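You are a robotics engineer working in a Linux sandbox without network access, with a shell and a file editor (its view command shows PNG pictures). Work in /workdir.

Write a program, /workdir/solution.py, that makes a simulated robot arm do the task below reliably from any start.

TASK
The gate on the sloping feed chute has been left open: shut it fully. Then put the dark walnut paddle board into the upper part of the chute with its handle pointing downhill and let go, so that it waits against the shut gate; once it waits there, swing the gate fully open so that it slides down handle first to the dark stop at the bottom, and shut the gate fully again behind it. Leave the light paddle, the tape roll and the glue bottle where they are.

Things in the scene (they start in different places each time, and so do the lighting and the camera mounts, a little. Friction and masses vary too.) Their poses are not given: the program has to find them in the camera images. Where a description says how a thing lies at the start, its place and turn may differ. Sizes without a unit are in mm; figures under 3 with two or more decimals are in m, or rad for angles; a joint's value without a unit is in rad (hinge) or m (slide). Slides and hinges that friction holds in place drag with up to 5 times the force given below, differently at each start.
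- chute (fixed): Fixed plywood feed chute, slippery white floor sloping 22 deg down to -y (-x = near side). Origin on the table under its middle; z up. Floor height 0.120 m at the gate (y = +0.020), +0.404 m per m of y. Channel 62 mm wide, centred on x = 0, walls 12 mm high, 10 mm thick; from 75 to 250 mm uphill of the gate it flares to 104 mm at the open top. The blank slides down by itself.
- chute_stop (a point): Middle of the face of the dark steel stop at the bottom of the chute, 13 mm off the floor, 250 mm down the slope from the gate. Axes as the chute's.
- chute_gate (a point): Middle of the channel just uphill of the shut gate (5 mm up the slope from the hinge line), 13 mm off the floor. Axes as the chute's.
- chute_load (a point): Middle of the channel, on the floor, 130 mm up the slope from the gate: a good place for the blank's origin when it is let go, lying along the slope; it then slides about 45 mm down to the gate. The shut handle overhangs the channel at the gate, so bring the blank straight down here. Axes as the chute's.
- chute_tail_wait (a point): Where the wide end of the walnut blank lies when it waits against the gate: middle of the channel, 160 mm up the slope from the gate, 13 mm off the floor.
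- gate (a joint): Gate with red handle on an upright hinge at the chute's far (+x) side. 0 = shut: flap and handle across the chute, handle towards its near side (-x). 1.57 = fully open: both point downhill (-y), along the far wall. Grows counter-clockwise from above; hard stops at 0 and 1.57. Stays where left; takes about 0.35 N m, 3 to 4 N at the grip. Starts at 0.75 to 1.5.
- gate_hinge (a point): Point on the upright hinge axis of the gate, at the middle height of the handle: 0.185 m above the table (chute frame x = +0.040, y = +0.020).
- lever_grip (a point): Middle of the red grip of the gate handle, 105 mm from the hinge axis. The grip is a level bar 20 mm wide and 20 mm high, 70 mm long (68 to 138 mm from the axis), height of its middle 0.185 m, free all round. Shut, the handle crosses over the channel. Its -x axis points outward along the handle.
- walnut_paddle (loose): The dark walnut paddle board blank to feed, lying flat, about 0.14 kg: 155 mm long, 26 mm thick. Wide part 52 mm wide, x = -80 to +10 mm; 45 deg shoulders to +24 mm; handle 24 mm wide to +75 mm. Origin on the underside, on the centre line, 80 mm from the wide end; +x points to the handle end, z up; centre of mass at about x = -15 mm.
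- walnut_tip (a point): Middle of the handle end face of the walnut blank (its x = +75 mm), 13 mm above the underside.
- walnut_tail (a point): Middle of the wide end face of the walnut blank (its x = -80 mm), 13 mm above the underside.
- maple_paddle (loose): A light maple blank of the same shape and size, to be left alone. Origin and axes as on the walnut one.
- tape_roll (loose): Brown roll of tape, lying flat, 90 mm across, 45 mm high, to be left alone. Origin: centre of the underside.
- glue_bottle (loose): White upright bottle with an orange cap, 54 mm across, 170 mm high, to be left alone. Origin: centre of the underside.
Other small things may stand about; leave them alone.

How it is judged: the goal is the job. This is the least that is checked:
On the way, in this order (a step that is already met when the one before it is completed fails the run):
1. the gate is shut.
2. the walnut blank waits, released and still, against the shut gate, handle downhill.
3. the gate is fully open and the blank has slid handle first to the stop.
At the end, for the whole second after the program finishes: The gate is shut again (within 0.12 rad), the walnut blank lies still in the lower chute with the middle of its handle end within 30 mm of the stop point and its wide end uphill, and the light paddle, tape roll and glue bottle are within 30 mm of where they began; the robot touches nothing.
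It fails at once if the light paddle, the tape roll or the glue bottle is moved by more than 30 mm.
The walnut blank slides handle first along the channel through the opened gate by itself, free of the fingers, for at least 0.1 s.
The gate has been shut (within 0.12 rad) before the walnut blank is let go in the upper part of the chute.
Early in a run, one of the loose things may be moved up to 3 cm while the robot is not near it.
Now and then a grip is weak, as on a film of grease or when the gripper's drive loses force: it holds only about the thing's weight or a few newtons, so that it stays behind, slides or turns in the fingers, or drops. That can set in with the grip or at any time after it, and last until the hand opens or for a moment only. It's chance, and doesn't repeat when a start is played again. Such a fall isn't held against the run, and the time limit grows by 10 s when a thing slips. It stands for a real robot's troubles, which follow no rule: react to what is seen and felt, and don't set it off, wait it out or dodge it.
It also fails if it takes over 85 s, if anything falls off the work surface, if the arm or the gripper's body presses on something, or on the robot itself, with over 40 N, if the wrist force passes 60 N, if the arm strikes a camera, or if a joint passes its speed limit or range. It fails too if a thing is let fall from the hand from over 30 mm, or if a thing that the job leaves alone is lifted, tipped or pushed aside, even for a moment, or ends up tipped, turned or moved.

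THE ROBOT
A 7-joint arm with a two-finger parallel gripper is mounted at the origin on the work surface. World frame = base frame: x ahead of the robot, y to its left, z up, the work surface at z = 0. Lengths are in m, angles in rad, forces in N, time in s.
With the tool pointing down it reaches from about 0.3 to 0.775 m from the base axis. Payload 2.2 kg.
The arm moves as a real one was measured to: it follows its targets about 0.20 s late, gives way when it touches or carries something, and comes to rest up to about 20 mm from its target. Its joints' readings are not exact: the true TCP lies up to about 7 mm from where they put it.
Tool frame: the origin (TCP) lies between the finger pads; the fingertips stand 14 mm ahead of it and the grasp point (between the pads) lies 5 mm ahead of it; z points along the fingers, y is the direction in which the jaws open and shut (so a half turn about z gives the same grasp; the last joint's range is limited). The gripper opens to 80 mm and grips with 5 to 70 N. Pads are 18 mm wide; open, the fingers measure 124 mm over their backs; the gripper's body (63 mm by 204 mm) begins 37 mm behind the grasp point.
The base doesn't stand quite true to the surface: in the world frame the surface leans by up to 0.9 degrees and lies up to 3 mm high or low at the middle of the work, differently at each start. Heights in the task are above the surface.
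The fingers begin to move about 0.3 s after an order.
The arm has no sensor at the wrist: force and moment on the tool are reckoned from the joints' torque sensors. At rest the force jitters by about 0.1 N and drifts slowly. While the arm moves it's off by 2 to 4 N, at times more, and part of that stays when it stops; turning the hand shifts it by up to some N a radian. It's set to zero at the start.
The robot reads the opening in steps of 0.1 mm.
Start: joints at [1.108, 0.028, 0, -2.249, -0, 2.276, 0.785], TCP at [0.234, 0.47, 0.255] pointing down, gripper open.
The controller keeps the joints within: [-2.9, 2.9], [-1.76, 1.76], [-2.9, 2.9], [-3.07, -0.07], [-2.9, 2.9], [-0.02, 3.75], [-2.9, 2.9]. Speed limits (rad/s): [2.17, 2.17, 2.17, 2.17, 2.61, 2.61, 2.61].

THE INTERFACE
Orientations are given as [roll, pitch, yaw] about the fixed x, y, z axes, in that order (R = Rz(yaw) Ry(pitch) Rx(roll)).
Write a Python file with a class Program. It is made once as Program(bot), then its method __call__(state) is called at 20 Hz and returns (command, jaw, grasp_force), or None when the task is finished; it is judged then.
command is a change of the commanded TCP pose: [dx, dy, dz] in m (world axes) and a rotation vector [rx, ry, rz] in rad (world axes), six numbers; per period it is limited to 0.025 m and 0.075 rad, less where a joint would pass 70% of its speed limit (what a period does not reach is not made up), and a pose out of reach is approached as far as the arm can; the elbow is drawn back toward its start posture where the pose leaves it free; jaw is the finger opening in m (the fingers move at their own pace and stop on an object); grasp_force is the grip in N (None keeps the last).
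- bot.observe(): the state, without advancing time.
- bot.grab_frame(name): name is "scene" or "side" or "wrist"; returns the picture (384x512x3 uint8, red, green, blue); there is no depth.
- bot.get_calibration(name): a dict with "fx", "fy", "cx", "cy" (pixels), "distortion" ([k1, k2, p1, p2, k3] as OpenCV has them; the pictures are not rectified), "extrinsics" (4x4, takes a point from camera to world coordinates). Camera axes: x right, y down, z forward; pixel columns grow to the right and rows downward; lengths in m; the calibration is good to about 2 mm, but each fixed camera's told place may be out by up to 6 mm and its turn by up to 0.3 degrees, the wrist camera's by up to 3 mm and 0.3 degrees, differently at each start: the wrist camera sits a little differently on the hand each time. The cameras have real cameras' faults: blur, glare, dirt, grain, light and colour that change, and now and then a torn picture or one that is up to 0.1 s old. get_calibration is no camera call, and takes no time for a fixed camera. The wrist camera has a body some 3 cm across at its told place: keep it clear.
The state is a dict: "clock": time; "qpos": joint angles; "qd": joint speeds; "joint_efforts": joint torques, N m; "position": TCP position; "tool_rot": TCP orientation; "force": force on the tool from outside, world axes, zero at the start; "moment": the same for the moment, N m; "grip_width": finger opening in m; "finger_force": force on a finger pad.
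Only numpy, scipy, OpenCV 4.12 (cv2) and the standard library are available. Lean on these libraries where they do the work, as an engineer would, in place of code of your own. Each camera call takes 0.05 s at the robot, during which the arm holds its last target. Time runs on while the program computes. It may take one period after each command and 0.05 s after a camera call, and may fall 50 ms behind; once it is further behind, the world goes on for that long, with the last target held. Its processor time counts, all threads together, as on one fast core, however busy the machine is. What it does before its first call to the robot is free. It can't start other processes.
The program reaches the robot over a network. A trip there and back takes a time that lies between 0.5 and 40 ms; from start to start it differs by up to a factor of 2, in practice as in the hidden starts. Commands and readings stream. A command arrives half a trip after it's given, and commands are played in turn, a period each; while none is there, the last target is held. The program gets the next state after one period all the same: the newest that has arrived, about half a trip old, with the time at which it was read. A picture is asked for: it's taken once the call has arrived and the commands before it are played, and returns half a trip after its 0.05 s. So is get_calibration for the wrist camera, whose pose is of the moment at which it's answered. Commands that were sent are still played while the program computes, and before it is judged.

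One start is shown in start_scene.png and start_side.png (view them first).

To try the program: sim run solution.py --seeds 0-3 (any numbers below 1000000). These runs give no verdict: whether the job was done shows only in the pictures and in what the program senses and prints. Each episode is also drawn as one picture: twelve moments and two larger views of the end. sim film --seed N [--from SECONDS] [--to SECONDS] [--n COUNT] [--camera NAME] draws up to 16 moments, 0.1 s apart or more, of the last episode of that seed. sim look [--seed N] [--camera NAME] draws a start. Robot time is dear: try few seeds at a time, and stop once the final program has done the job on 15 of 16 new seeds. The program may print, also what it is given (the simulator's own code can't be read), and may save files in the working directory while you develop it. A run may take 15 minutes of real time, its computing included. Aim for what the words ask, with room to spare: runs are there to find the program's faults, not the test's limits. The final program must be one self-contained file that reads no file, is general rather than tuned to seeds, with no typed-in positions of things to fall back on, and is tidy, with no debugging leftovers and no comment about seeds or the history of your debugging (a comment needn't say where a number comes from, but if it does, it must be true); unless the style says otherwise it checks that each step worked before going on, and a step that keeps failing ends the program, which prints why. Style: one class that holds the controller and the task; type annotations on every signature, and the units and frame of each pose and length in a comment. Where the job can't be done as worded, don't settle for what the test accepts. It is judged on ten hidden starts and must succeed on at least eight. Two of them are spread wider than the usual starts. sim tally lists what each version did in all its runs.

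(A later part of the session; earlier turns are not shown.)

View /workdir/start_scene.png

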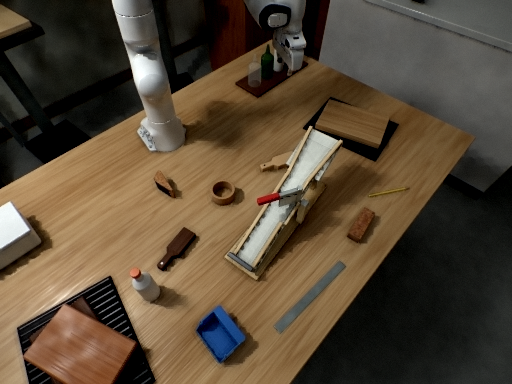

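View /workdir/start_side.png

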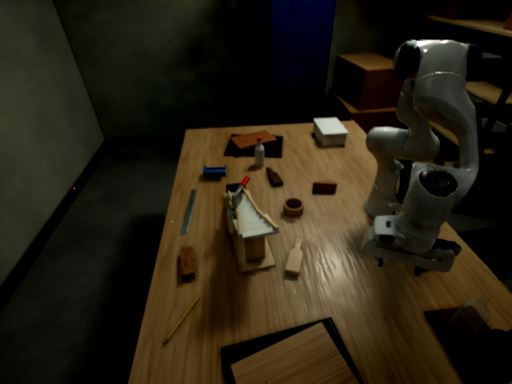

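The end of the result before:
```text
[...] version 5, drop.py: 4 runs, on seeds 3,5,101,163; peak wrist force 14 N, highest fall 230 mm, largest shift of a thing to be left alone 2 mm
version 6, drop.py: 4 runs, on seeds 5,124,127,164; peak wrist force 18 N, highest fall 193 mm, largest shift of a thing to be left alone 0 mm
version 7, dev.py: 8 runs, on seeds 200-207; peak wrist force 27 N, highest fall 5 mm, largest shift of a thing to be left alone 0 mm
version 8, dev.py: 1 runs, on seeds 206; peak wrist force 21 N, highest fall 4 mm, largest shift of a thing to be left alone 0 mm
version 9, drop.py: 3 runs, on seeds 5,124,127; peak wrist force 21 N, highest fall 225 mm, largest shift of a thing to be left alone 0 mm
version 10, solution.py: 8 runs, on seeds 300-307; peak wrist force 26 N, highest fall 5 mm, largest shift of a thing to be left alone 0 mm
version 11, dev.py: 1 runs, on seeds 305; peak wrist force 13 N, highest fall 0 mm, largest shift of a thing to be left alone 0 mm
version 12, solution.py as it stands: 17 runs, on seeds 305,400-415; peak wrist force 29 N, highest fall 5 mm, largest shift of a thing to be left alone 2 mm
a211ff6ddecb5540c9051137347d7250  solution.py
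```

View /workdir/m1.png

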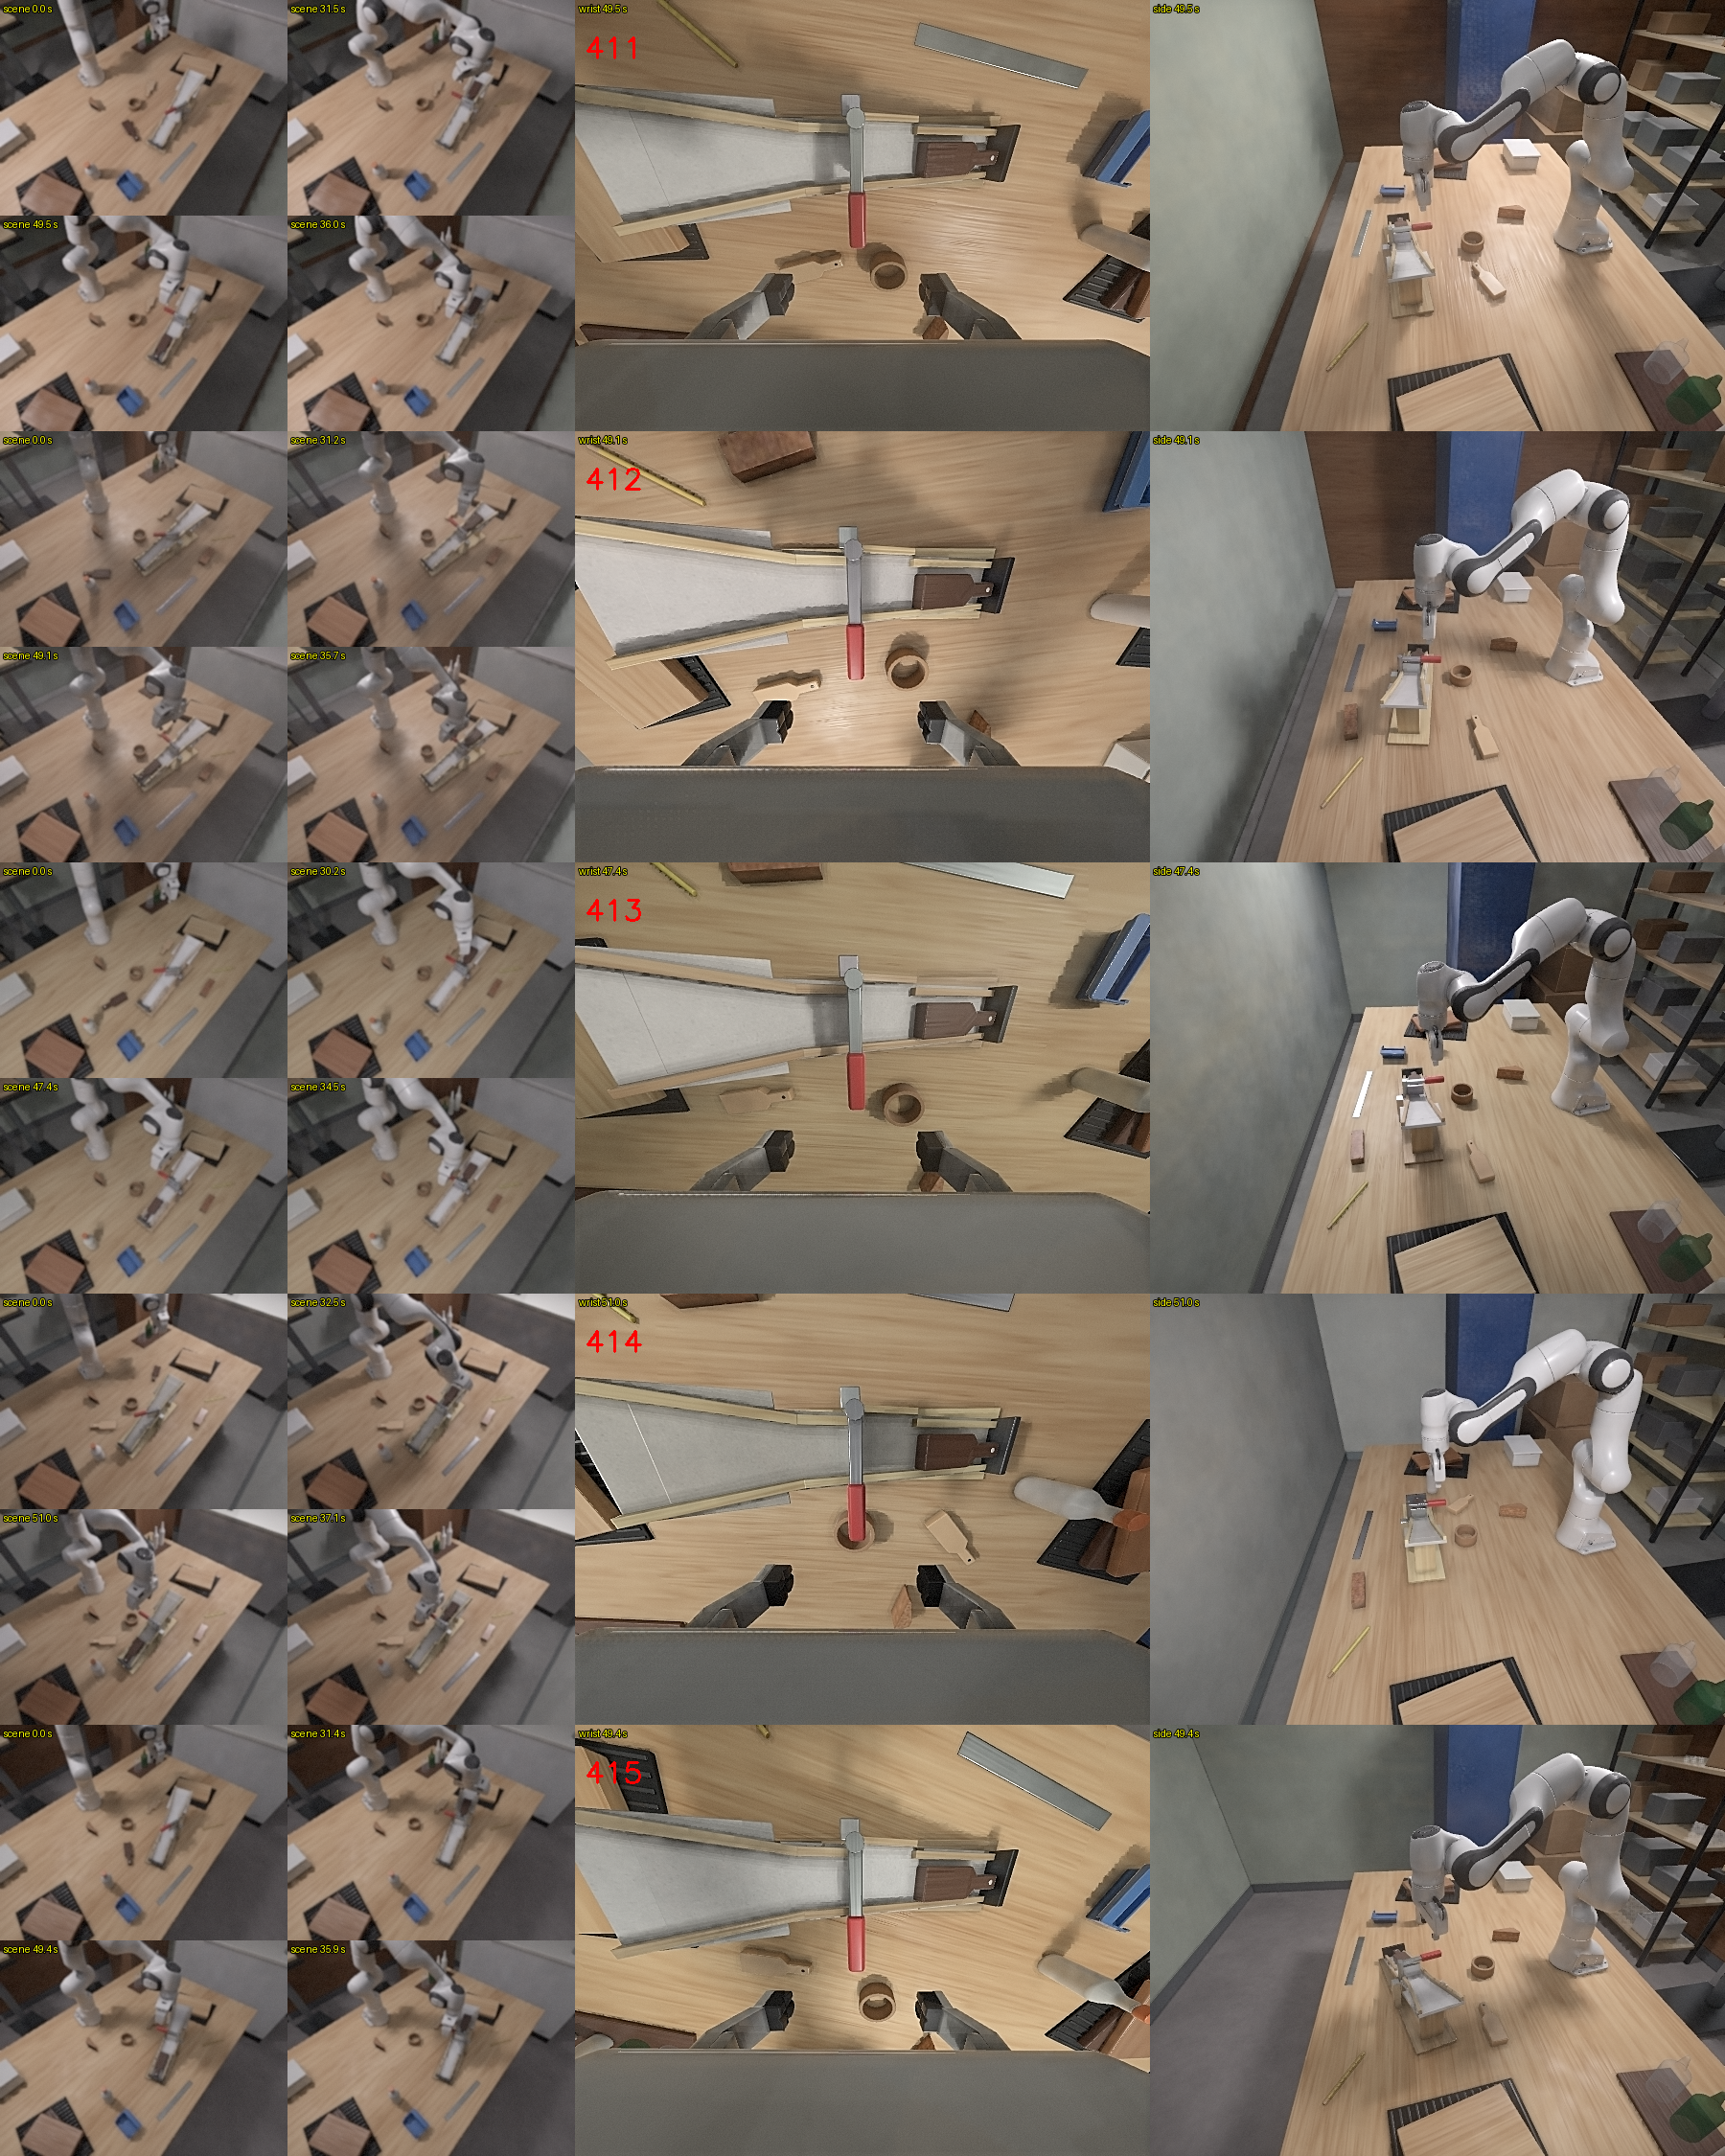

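```bash
cd /workdir && sim film --help | tail -12; sim tally --help | tail -6; sim film --seed 407 --from 12 --to 45 --n 2 --camera side; python3 -c "
import cv2,glob,os
f=max(glob.glob('pics/part_*'),key=os.path.getmtime); print(f,cv2.imread(f).shape)"; sim film --seed 407 --from 20 --to 31 --n 16 --camera wrist
```

```text
usage: sim film [-h] [--seed SEED] [--from START] [--to STOP] [--n N]
                [--camera CAMERA]

options:
  -h, --help       show this help message and exit
  --seed SEED
  --from START
  --to STOP
  --n N
  --camera CAMERA

positional arguments:
  program

options:
  -h, --help  show this help message and exit
picture: /workdir/pics/part_5_407.png
pics/part_5_407.png (450, 1200, 3)
picture: /workdir/pics/part_6_407.png
```

View /workdir/pics/part_6_407.png

```bash
cd /workdir && cat > diffs.py <<'E'
import subprocess,cv2,numpy as np,sys
out=[]
for s in [305]+list(range(400,416)):
    f=subprocess.run(f'sim film --seed {s} --from 12.5 --to 46 --n 2 --camera side',shell=True,capture_output=True,text=True).stdout.split()[-1]
    im=cv2.imread(f).astype(np.float32); a,b=im[:,:600],im[:,600:]
    d=np.clip(128+4*(cv2.GaussianBlur(b-a,(0,0),0.6)),0,255)
    t=np.hstack([b[150:330,230:430],d[150:330,230:430]]).astype(np.uint8); t=cv2.resize(t,None,fx=1.55,fy=1.55,interpolation=cv2.INTER_CUBIC); cv2.putText(t,str(s),(5,20),0,.7,(0,0,255),2); out.append(t)
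while len(out)%3: out.append(0*out[0])
cv2.imwrite('m2.png',np.vstack([np.hstack(out[i:i+3]) for i in range(0,len(out),3)]))
E
python3 diffs.py
```

View /workdir/m2.png

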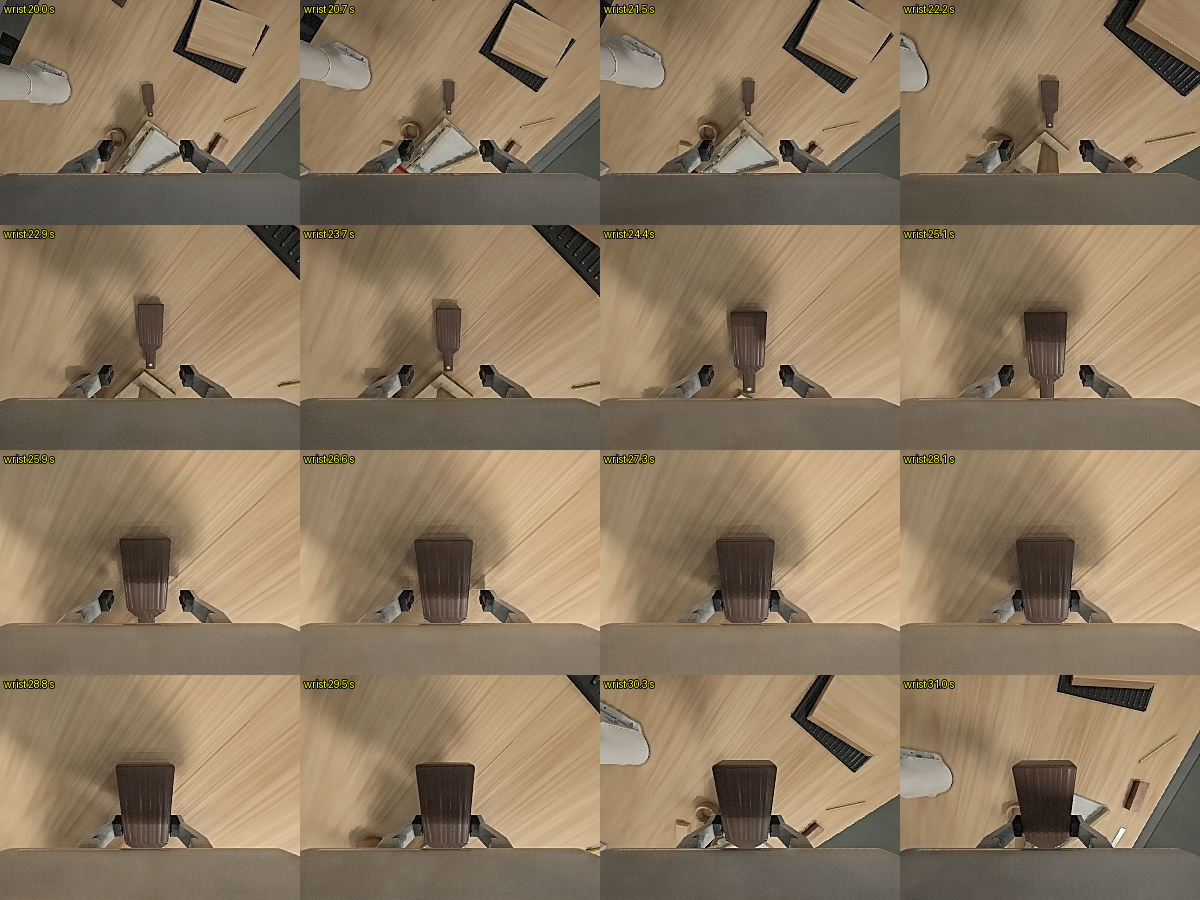

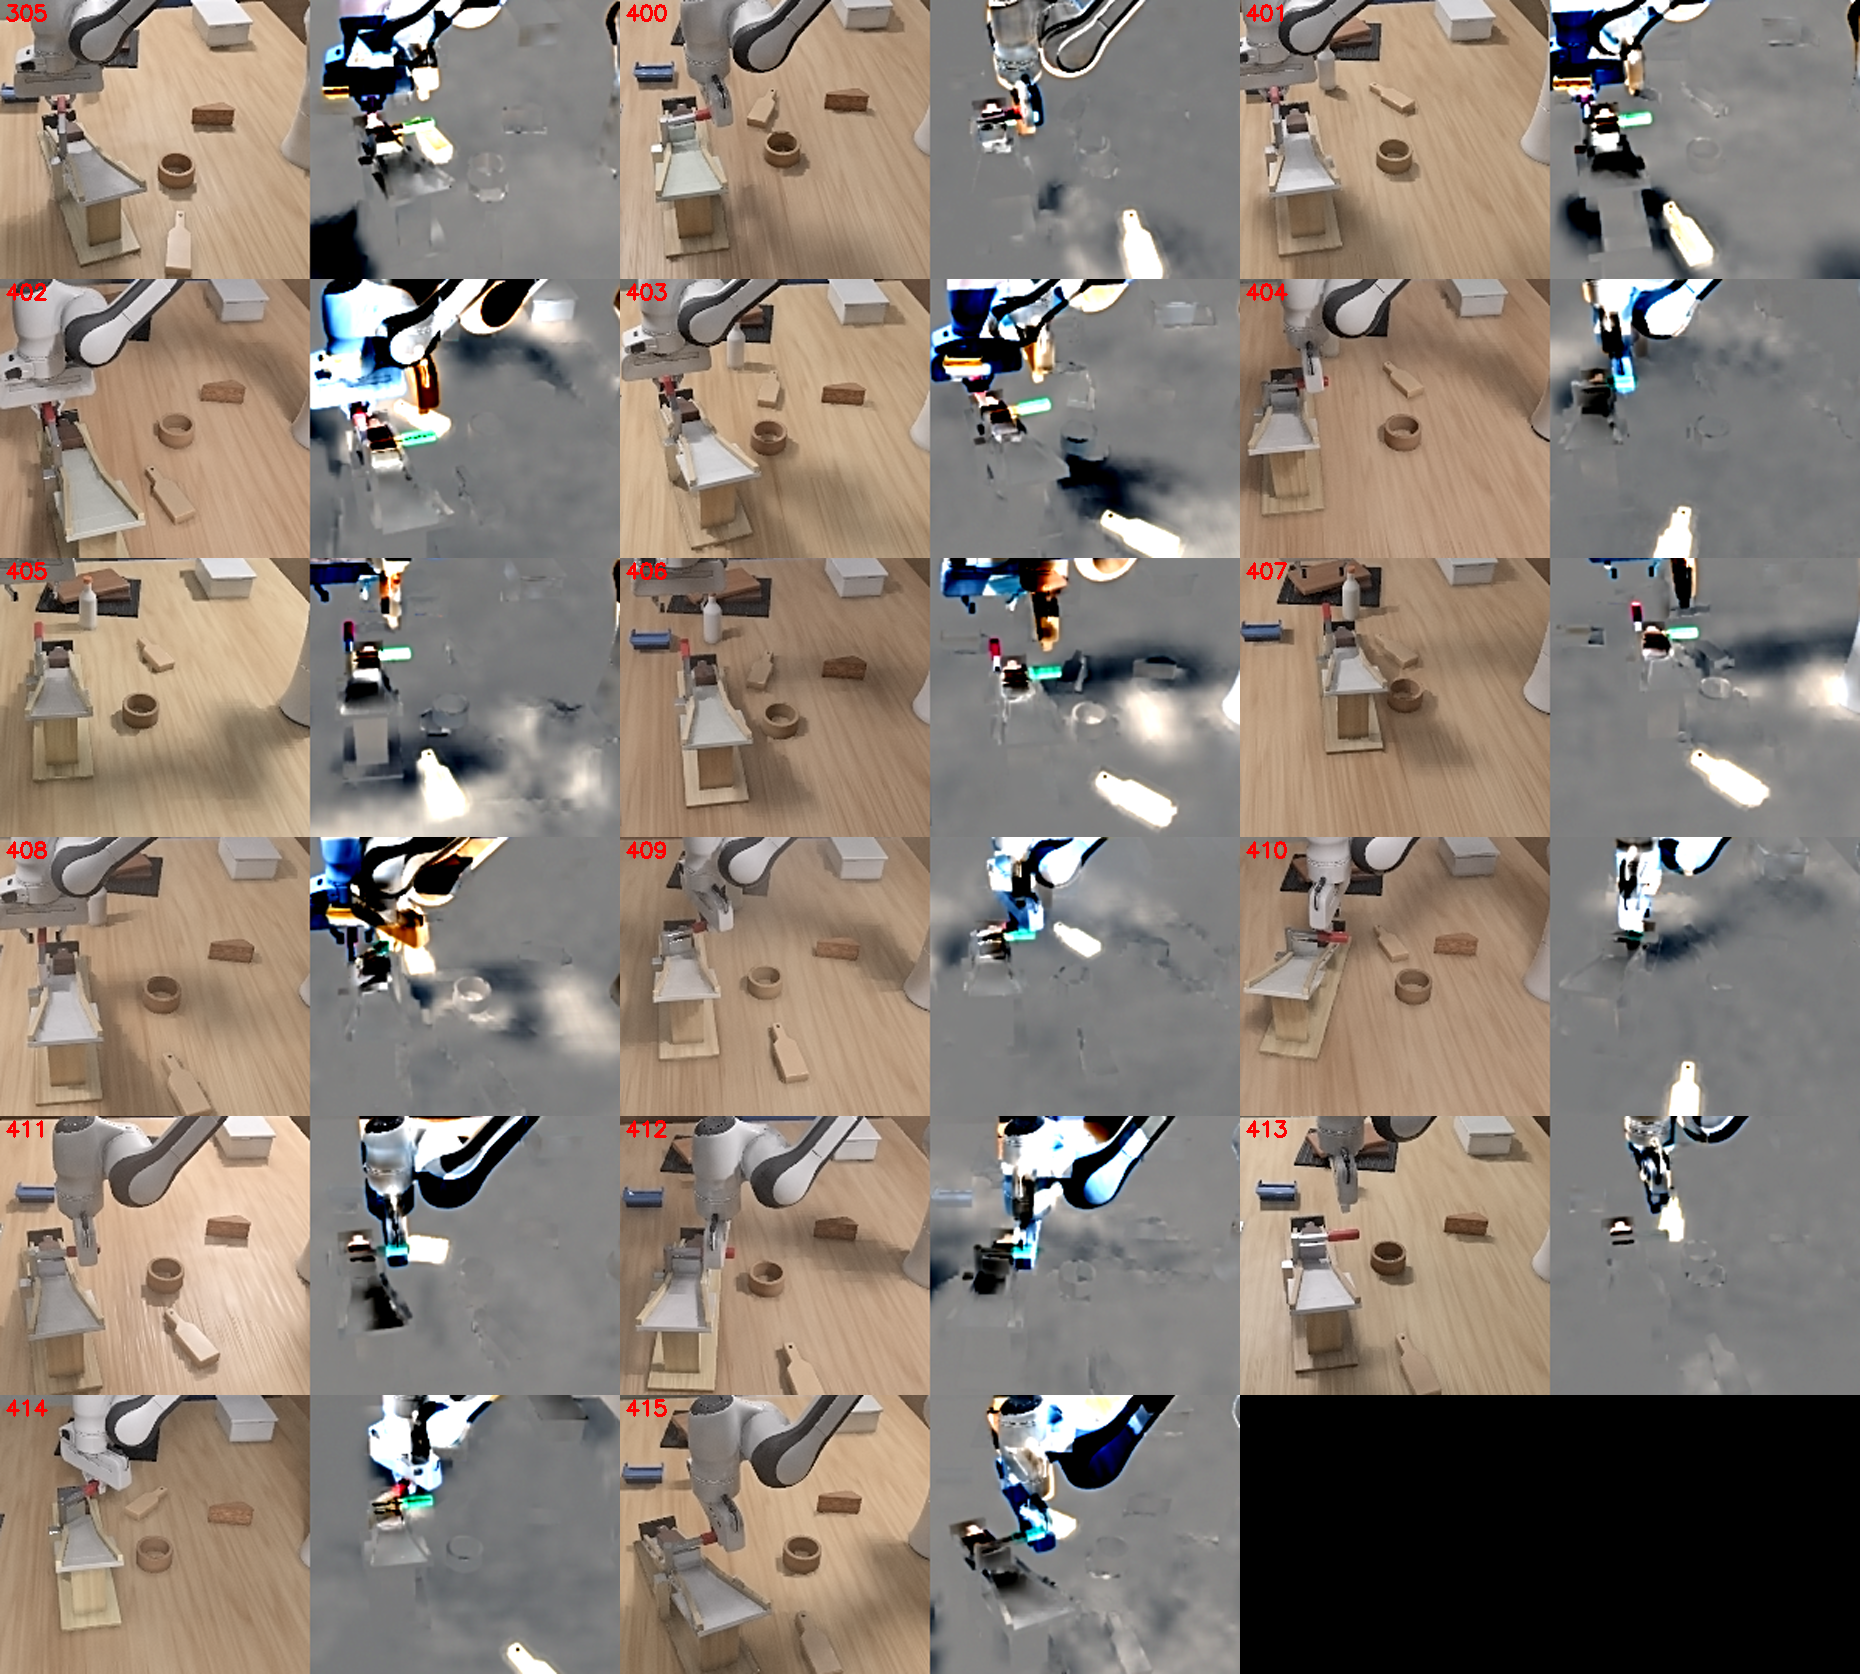

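```bash
cd /workdir && cat > diffs.py <<'E'
import subprocess,cv2,numpy as np,sys
out=[]
def pair(s,a,b):
    f=subprocess.run(f'sim film --seed {s} --from {a} --to {b} --n 2 --camera scene',shell=True,capture_output=True,text=True).stdout.split()[-1]
    im=cv2.imread(f).astype(np.float32); return im[:,:600],im[:,600:]
for s in [305]+list(range(400,416)):
    a,b=pair(s,0,12.5); c,d=pair(s,12.5,46)
    D=lambda a,b: np.clip(128+5*(cv2.GaussianBlur(b-a,(0,0),0.6)),0,255)
    t=np.hstack([x[160:420,130:335] for x in (c,D(a,b),D(c,d))]).astype(np.uint8); cv2.putText(t,str(s),(5,20),0,.7,(0,0,255),2); out.append(t)
while len(out)%3: out.append(0*out[0])
cv2.imwrite('m2.png',np.vstack([np.hstack(out[i:i+3]) for i in range(0,len(out),3)]))
E
python3 diffs.py
```

View /workdir/m2.png

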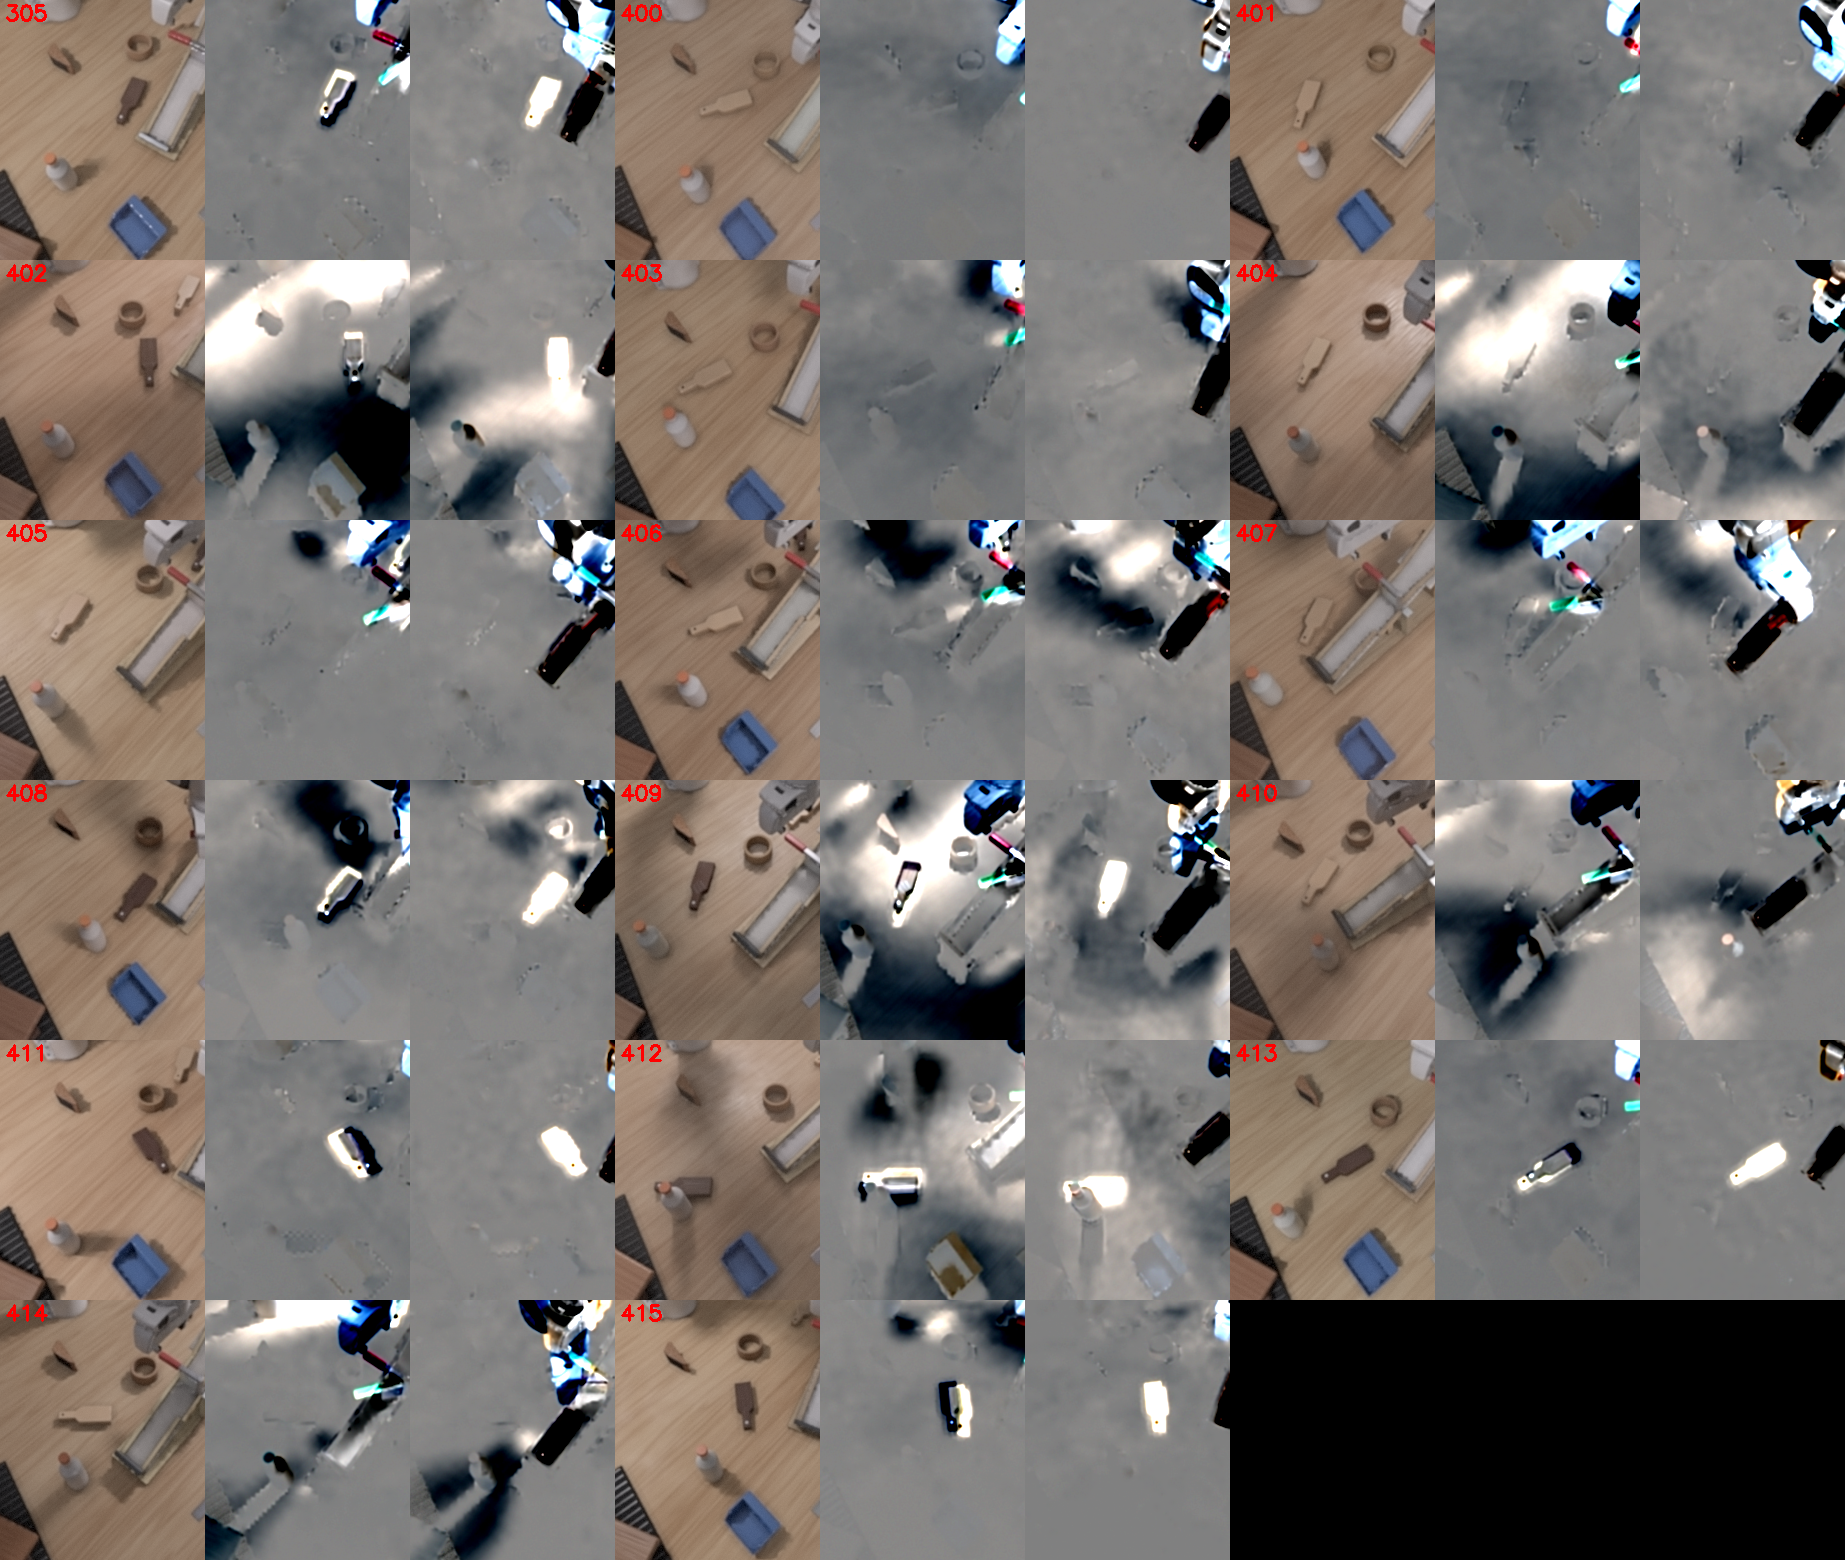

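```bash
cd /workdir && sim film --seed 412 --from 14.5 --to 25 --n 16 --camera scene; sim film --seed 412 --from 14 --to 25 --n 16 --camera wrist
```

```text
picture: /workdir/pics/part_58_412.png
picture: /workdir/pics/part_59_412.png
```

View /workdir/pics/part_58_412.png

View /workdir/pics/part_59_412.png

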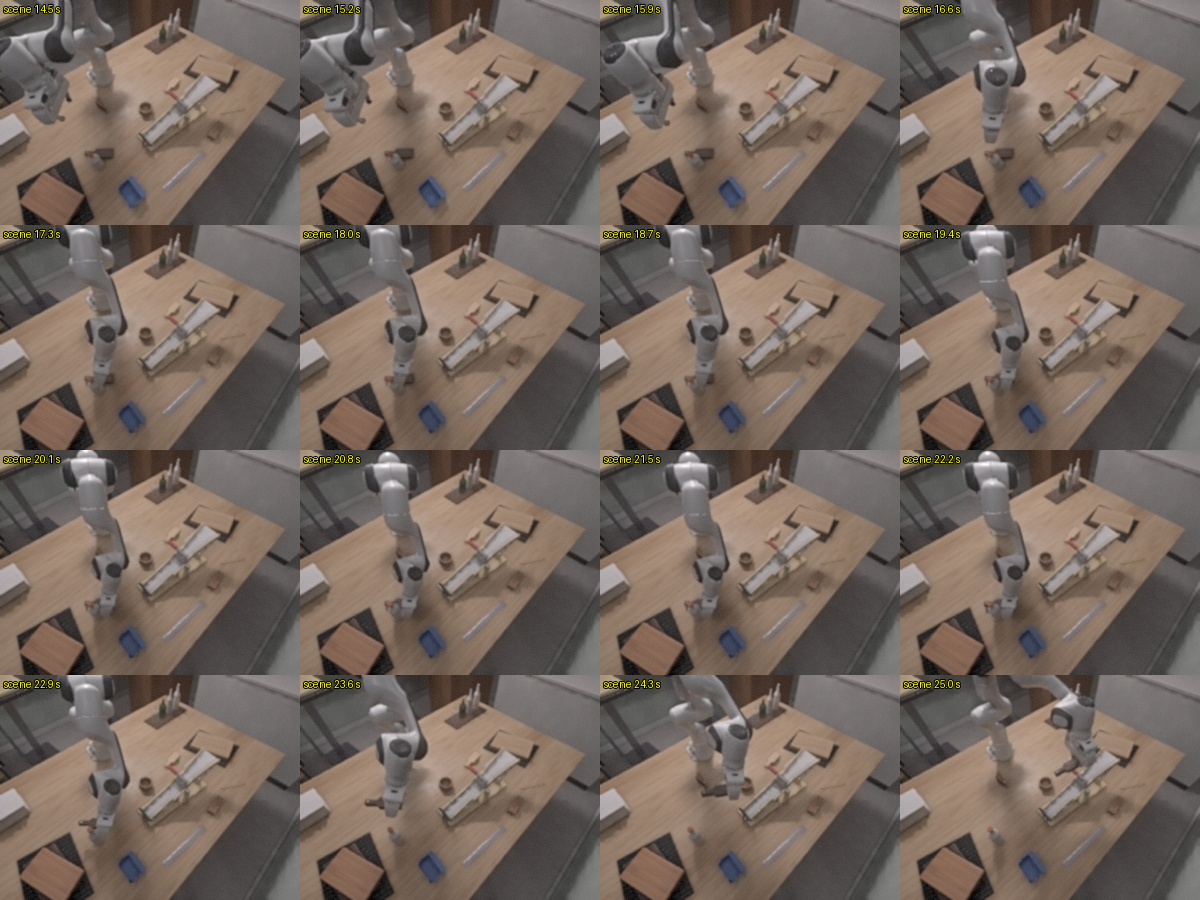

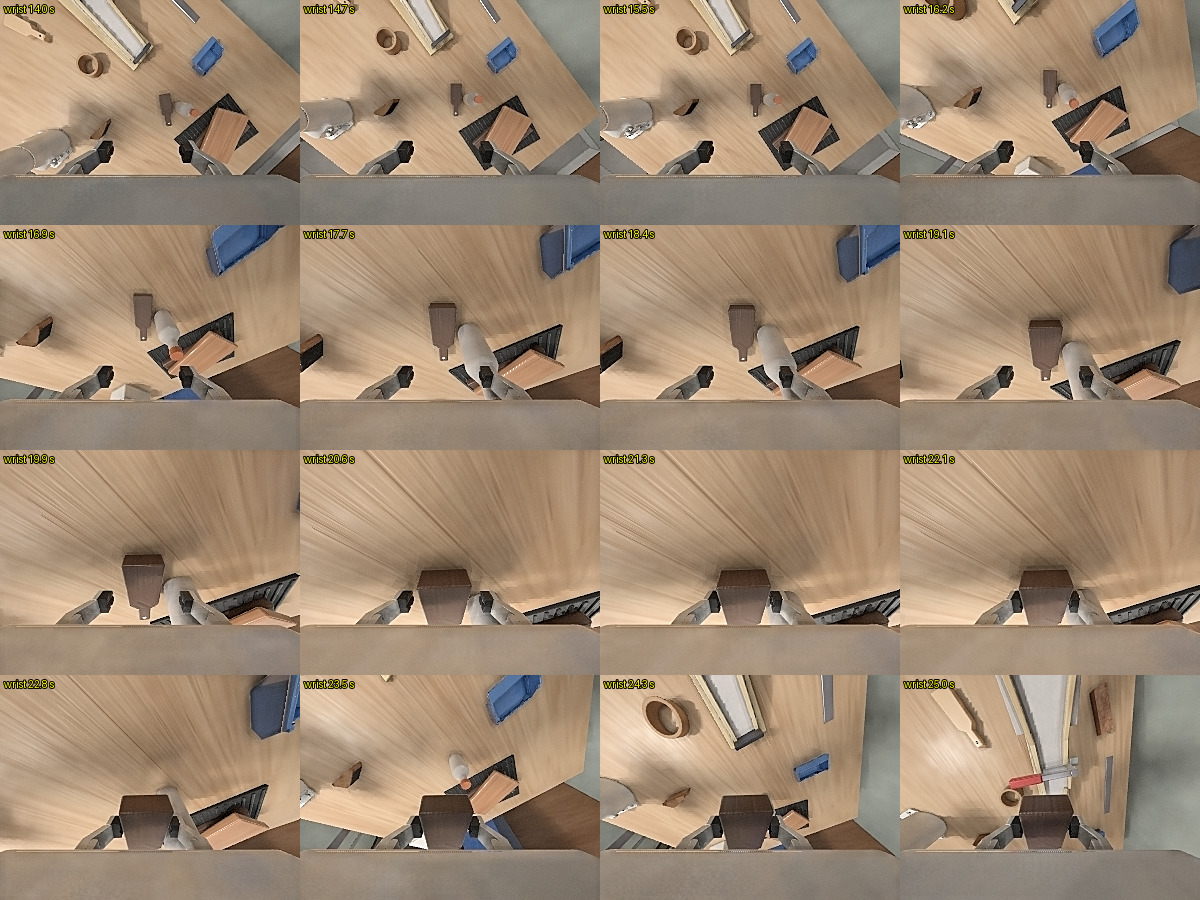

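```bash
cd /workdir && cat > track.py <<'E'
import subprocess,cv2,numpy as np,sys
def pair(s,a,b,cam):
    f=subprocess.run(f'sim film --seed {s} --from {a} --to {b} --n 2 --camera {cam}',shell=True,capture_output=True,text=True).stdout.split()[-1]
    im=cv2.imread(f); return im[:,:600],im[:,600:]
T=[0,12,16,17.5,18.5,19.2,19.8,20.3,20.8,21.3,21.8,22.1,22.4,22.7,23.0,23.3,23.6,24,30,46]
out=[]
for a,b in zip(T[::2],T[1::2]):
    for t,im in zip((a,b),pair(412,a,b,'scene')):
        c=im[285:350,165:235]; f=c.astype(float); w=np.clip((f[...,2]-f[...,1])/(f.sum(2)+1)-0.085,0,1)*(f[...,2]>120); w[:,35:]=0; w[35:]=0
        y,x=np.mgrid[:65,:70]; print(t,round(w.sum(),2),round((w*x).sum()/(w.sum()+1e-9),2),round((w*y).sum()/(w.sum()+1e-9),2))
        v=cv2.resize(c,None,fx=5,fy=5,interpolation=cv2.INTER_CUBIC); v=cv2.convertScaleAbs(v,alpha=1.6); cv2.putText(v,str(t),(5,20),0,.7,(0,0,255),2); out.append(v)
cv2.imwrite('m2.png',np.vstack([np.hstack(out[i:i+5]) for i in range(0,20,5)]))
E
python3 track.py
```

View /workdir/m2.png

```text
0 4.37 14.14 21.84
12 4.03 14.18 21.96
16 1.6 14.41 22.36
17.5 3.23 14.1 21.65
18.5 3.21 14.09 21.66
19.2 3.55 14.07 21.74
19.8 3.59 14.11 21.74
20.3 3.58 14.09 21.75
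20.8 3.69 14.16 21.78
21.3 3.65 14.16 21.81
21.8 3.69 14.09 21.85
22.1 3.62 14.08 21.86
22.4 3.92 13.88 22.14
22.7 3.99 13.86 22.31
23.0 3.35 14.15 21.5
23.3 2.82 13.63 22.76
23.6 3.58 13.62 22.71
24 3.46 13.91 22.64
30 4.08 14.16 23.03
46 4.09 14.16 23.0
```

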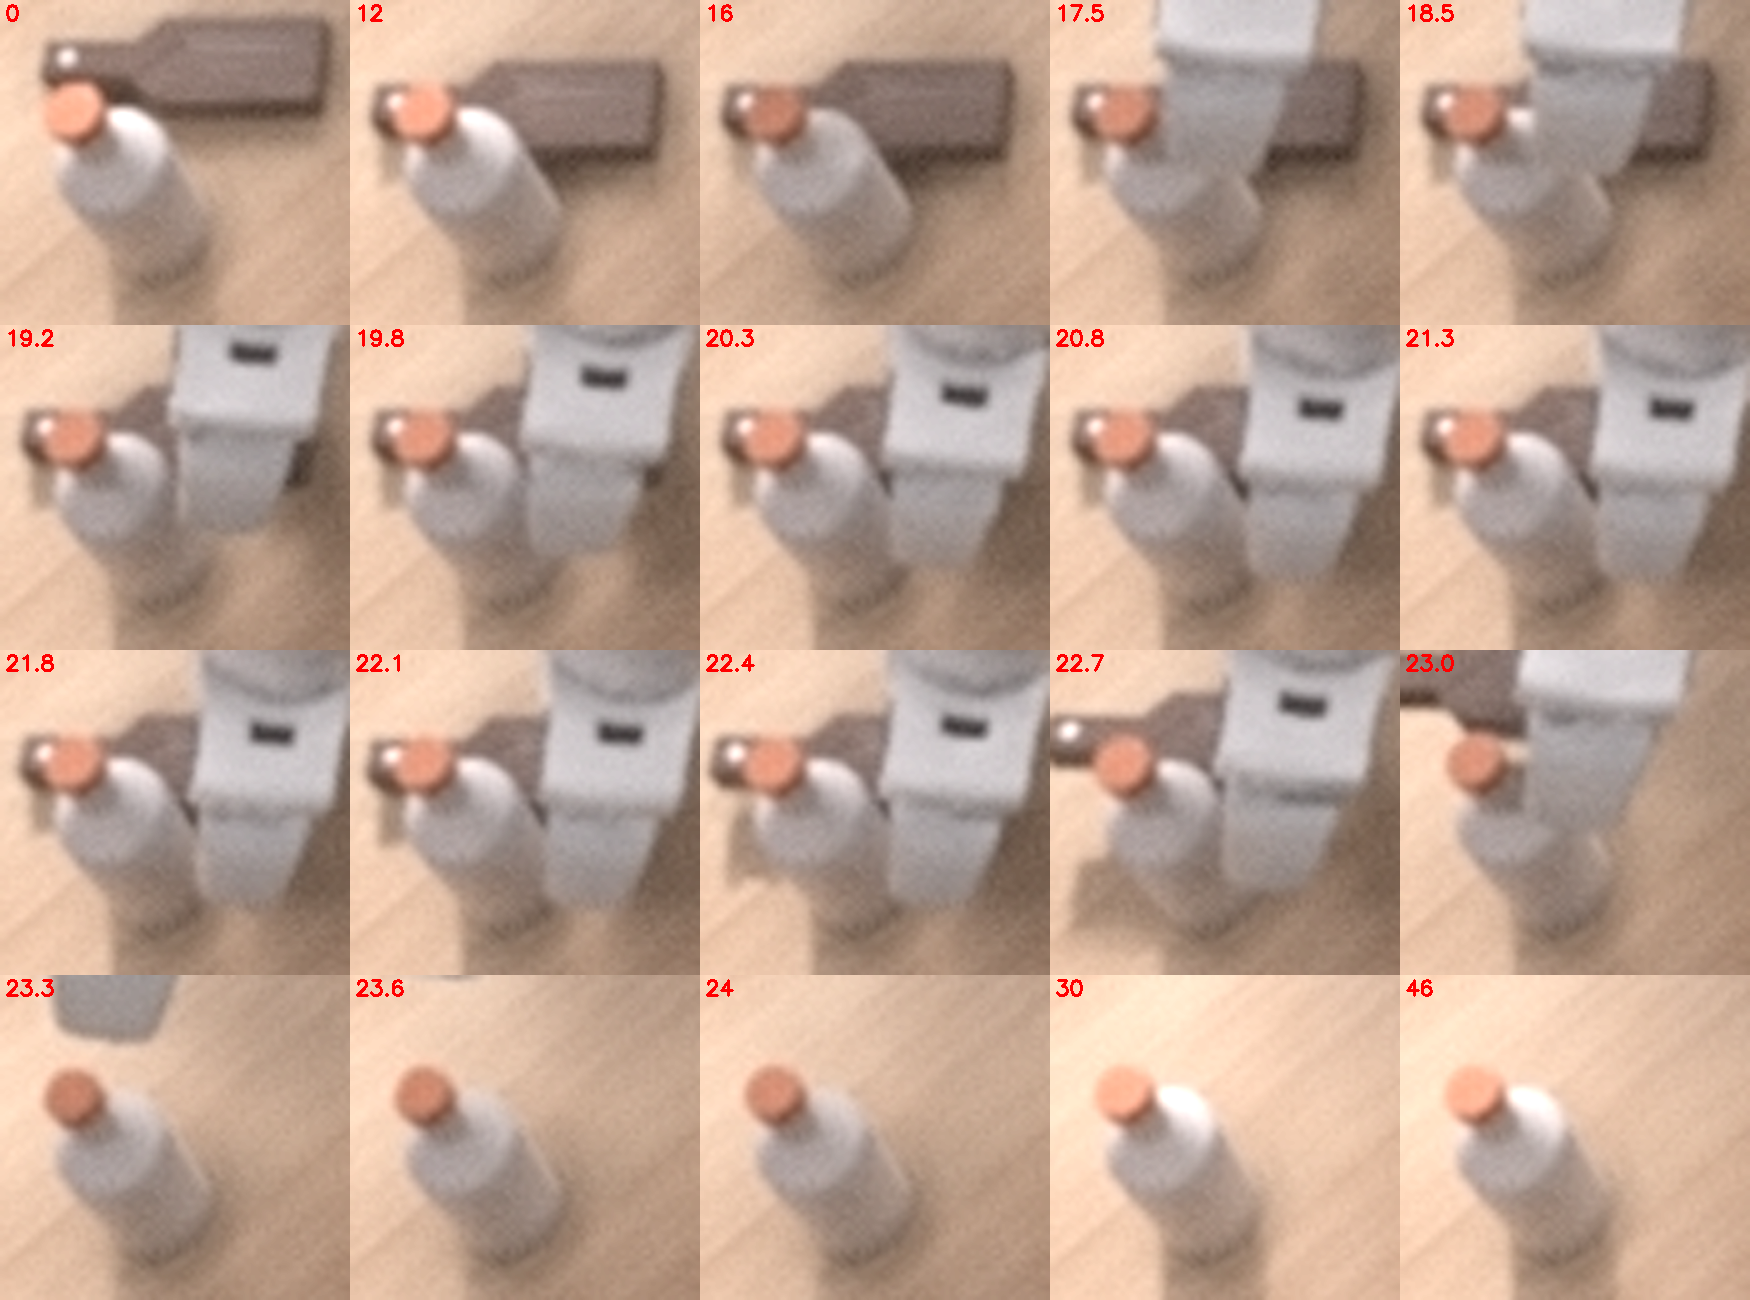

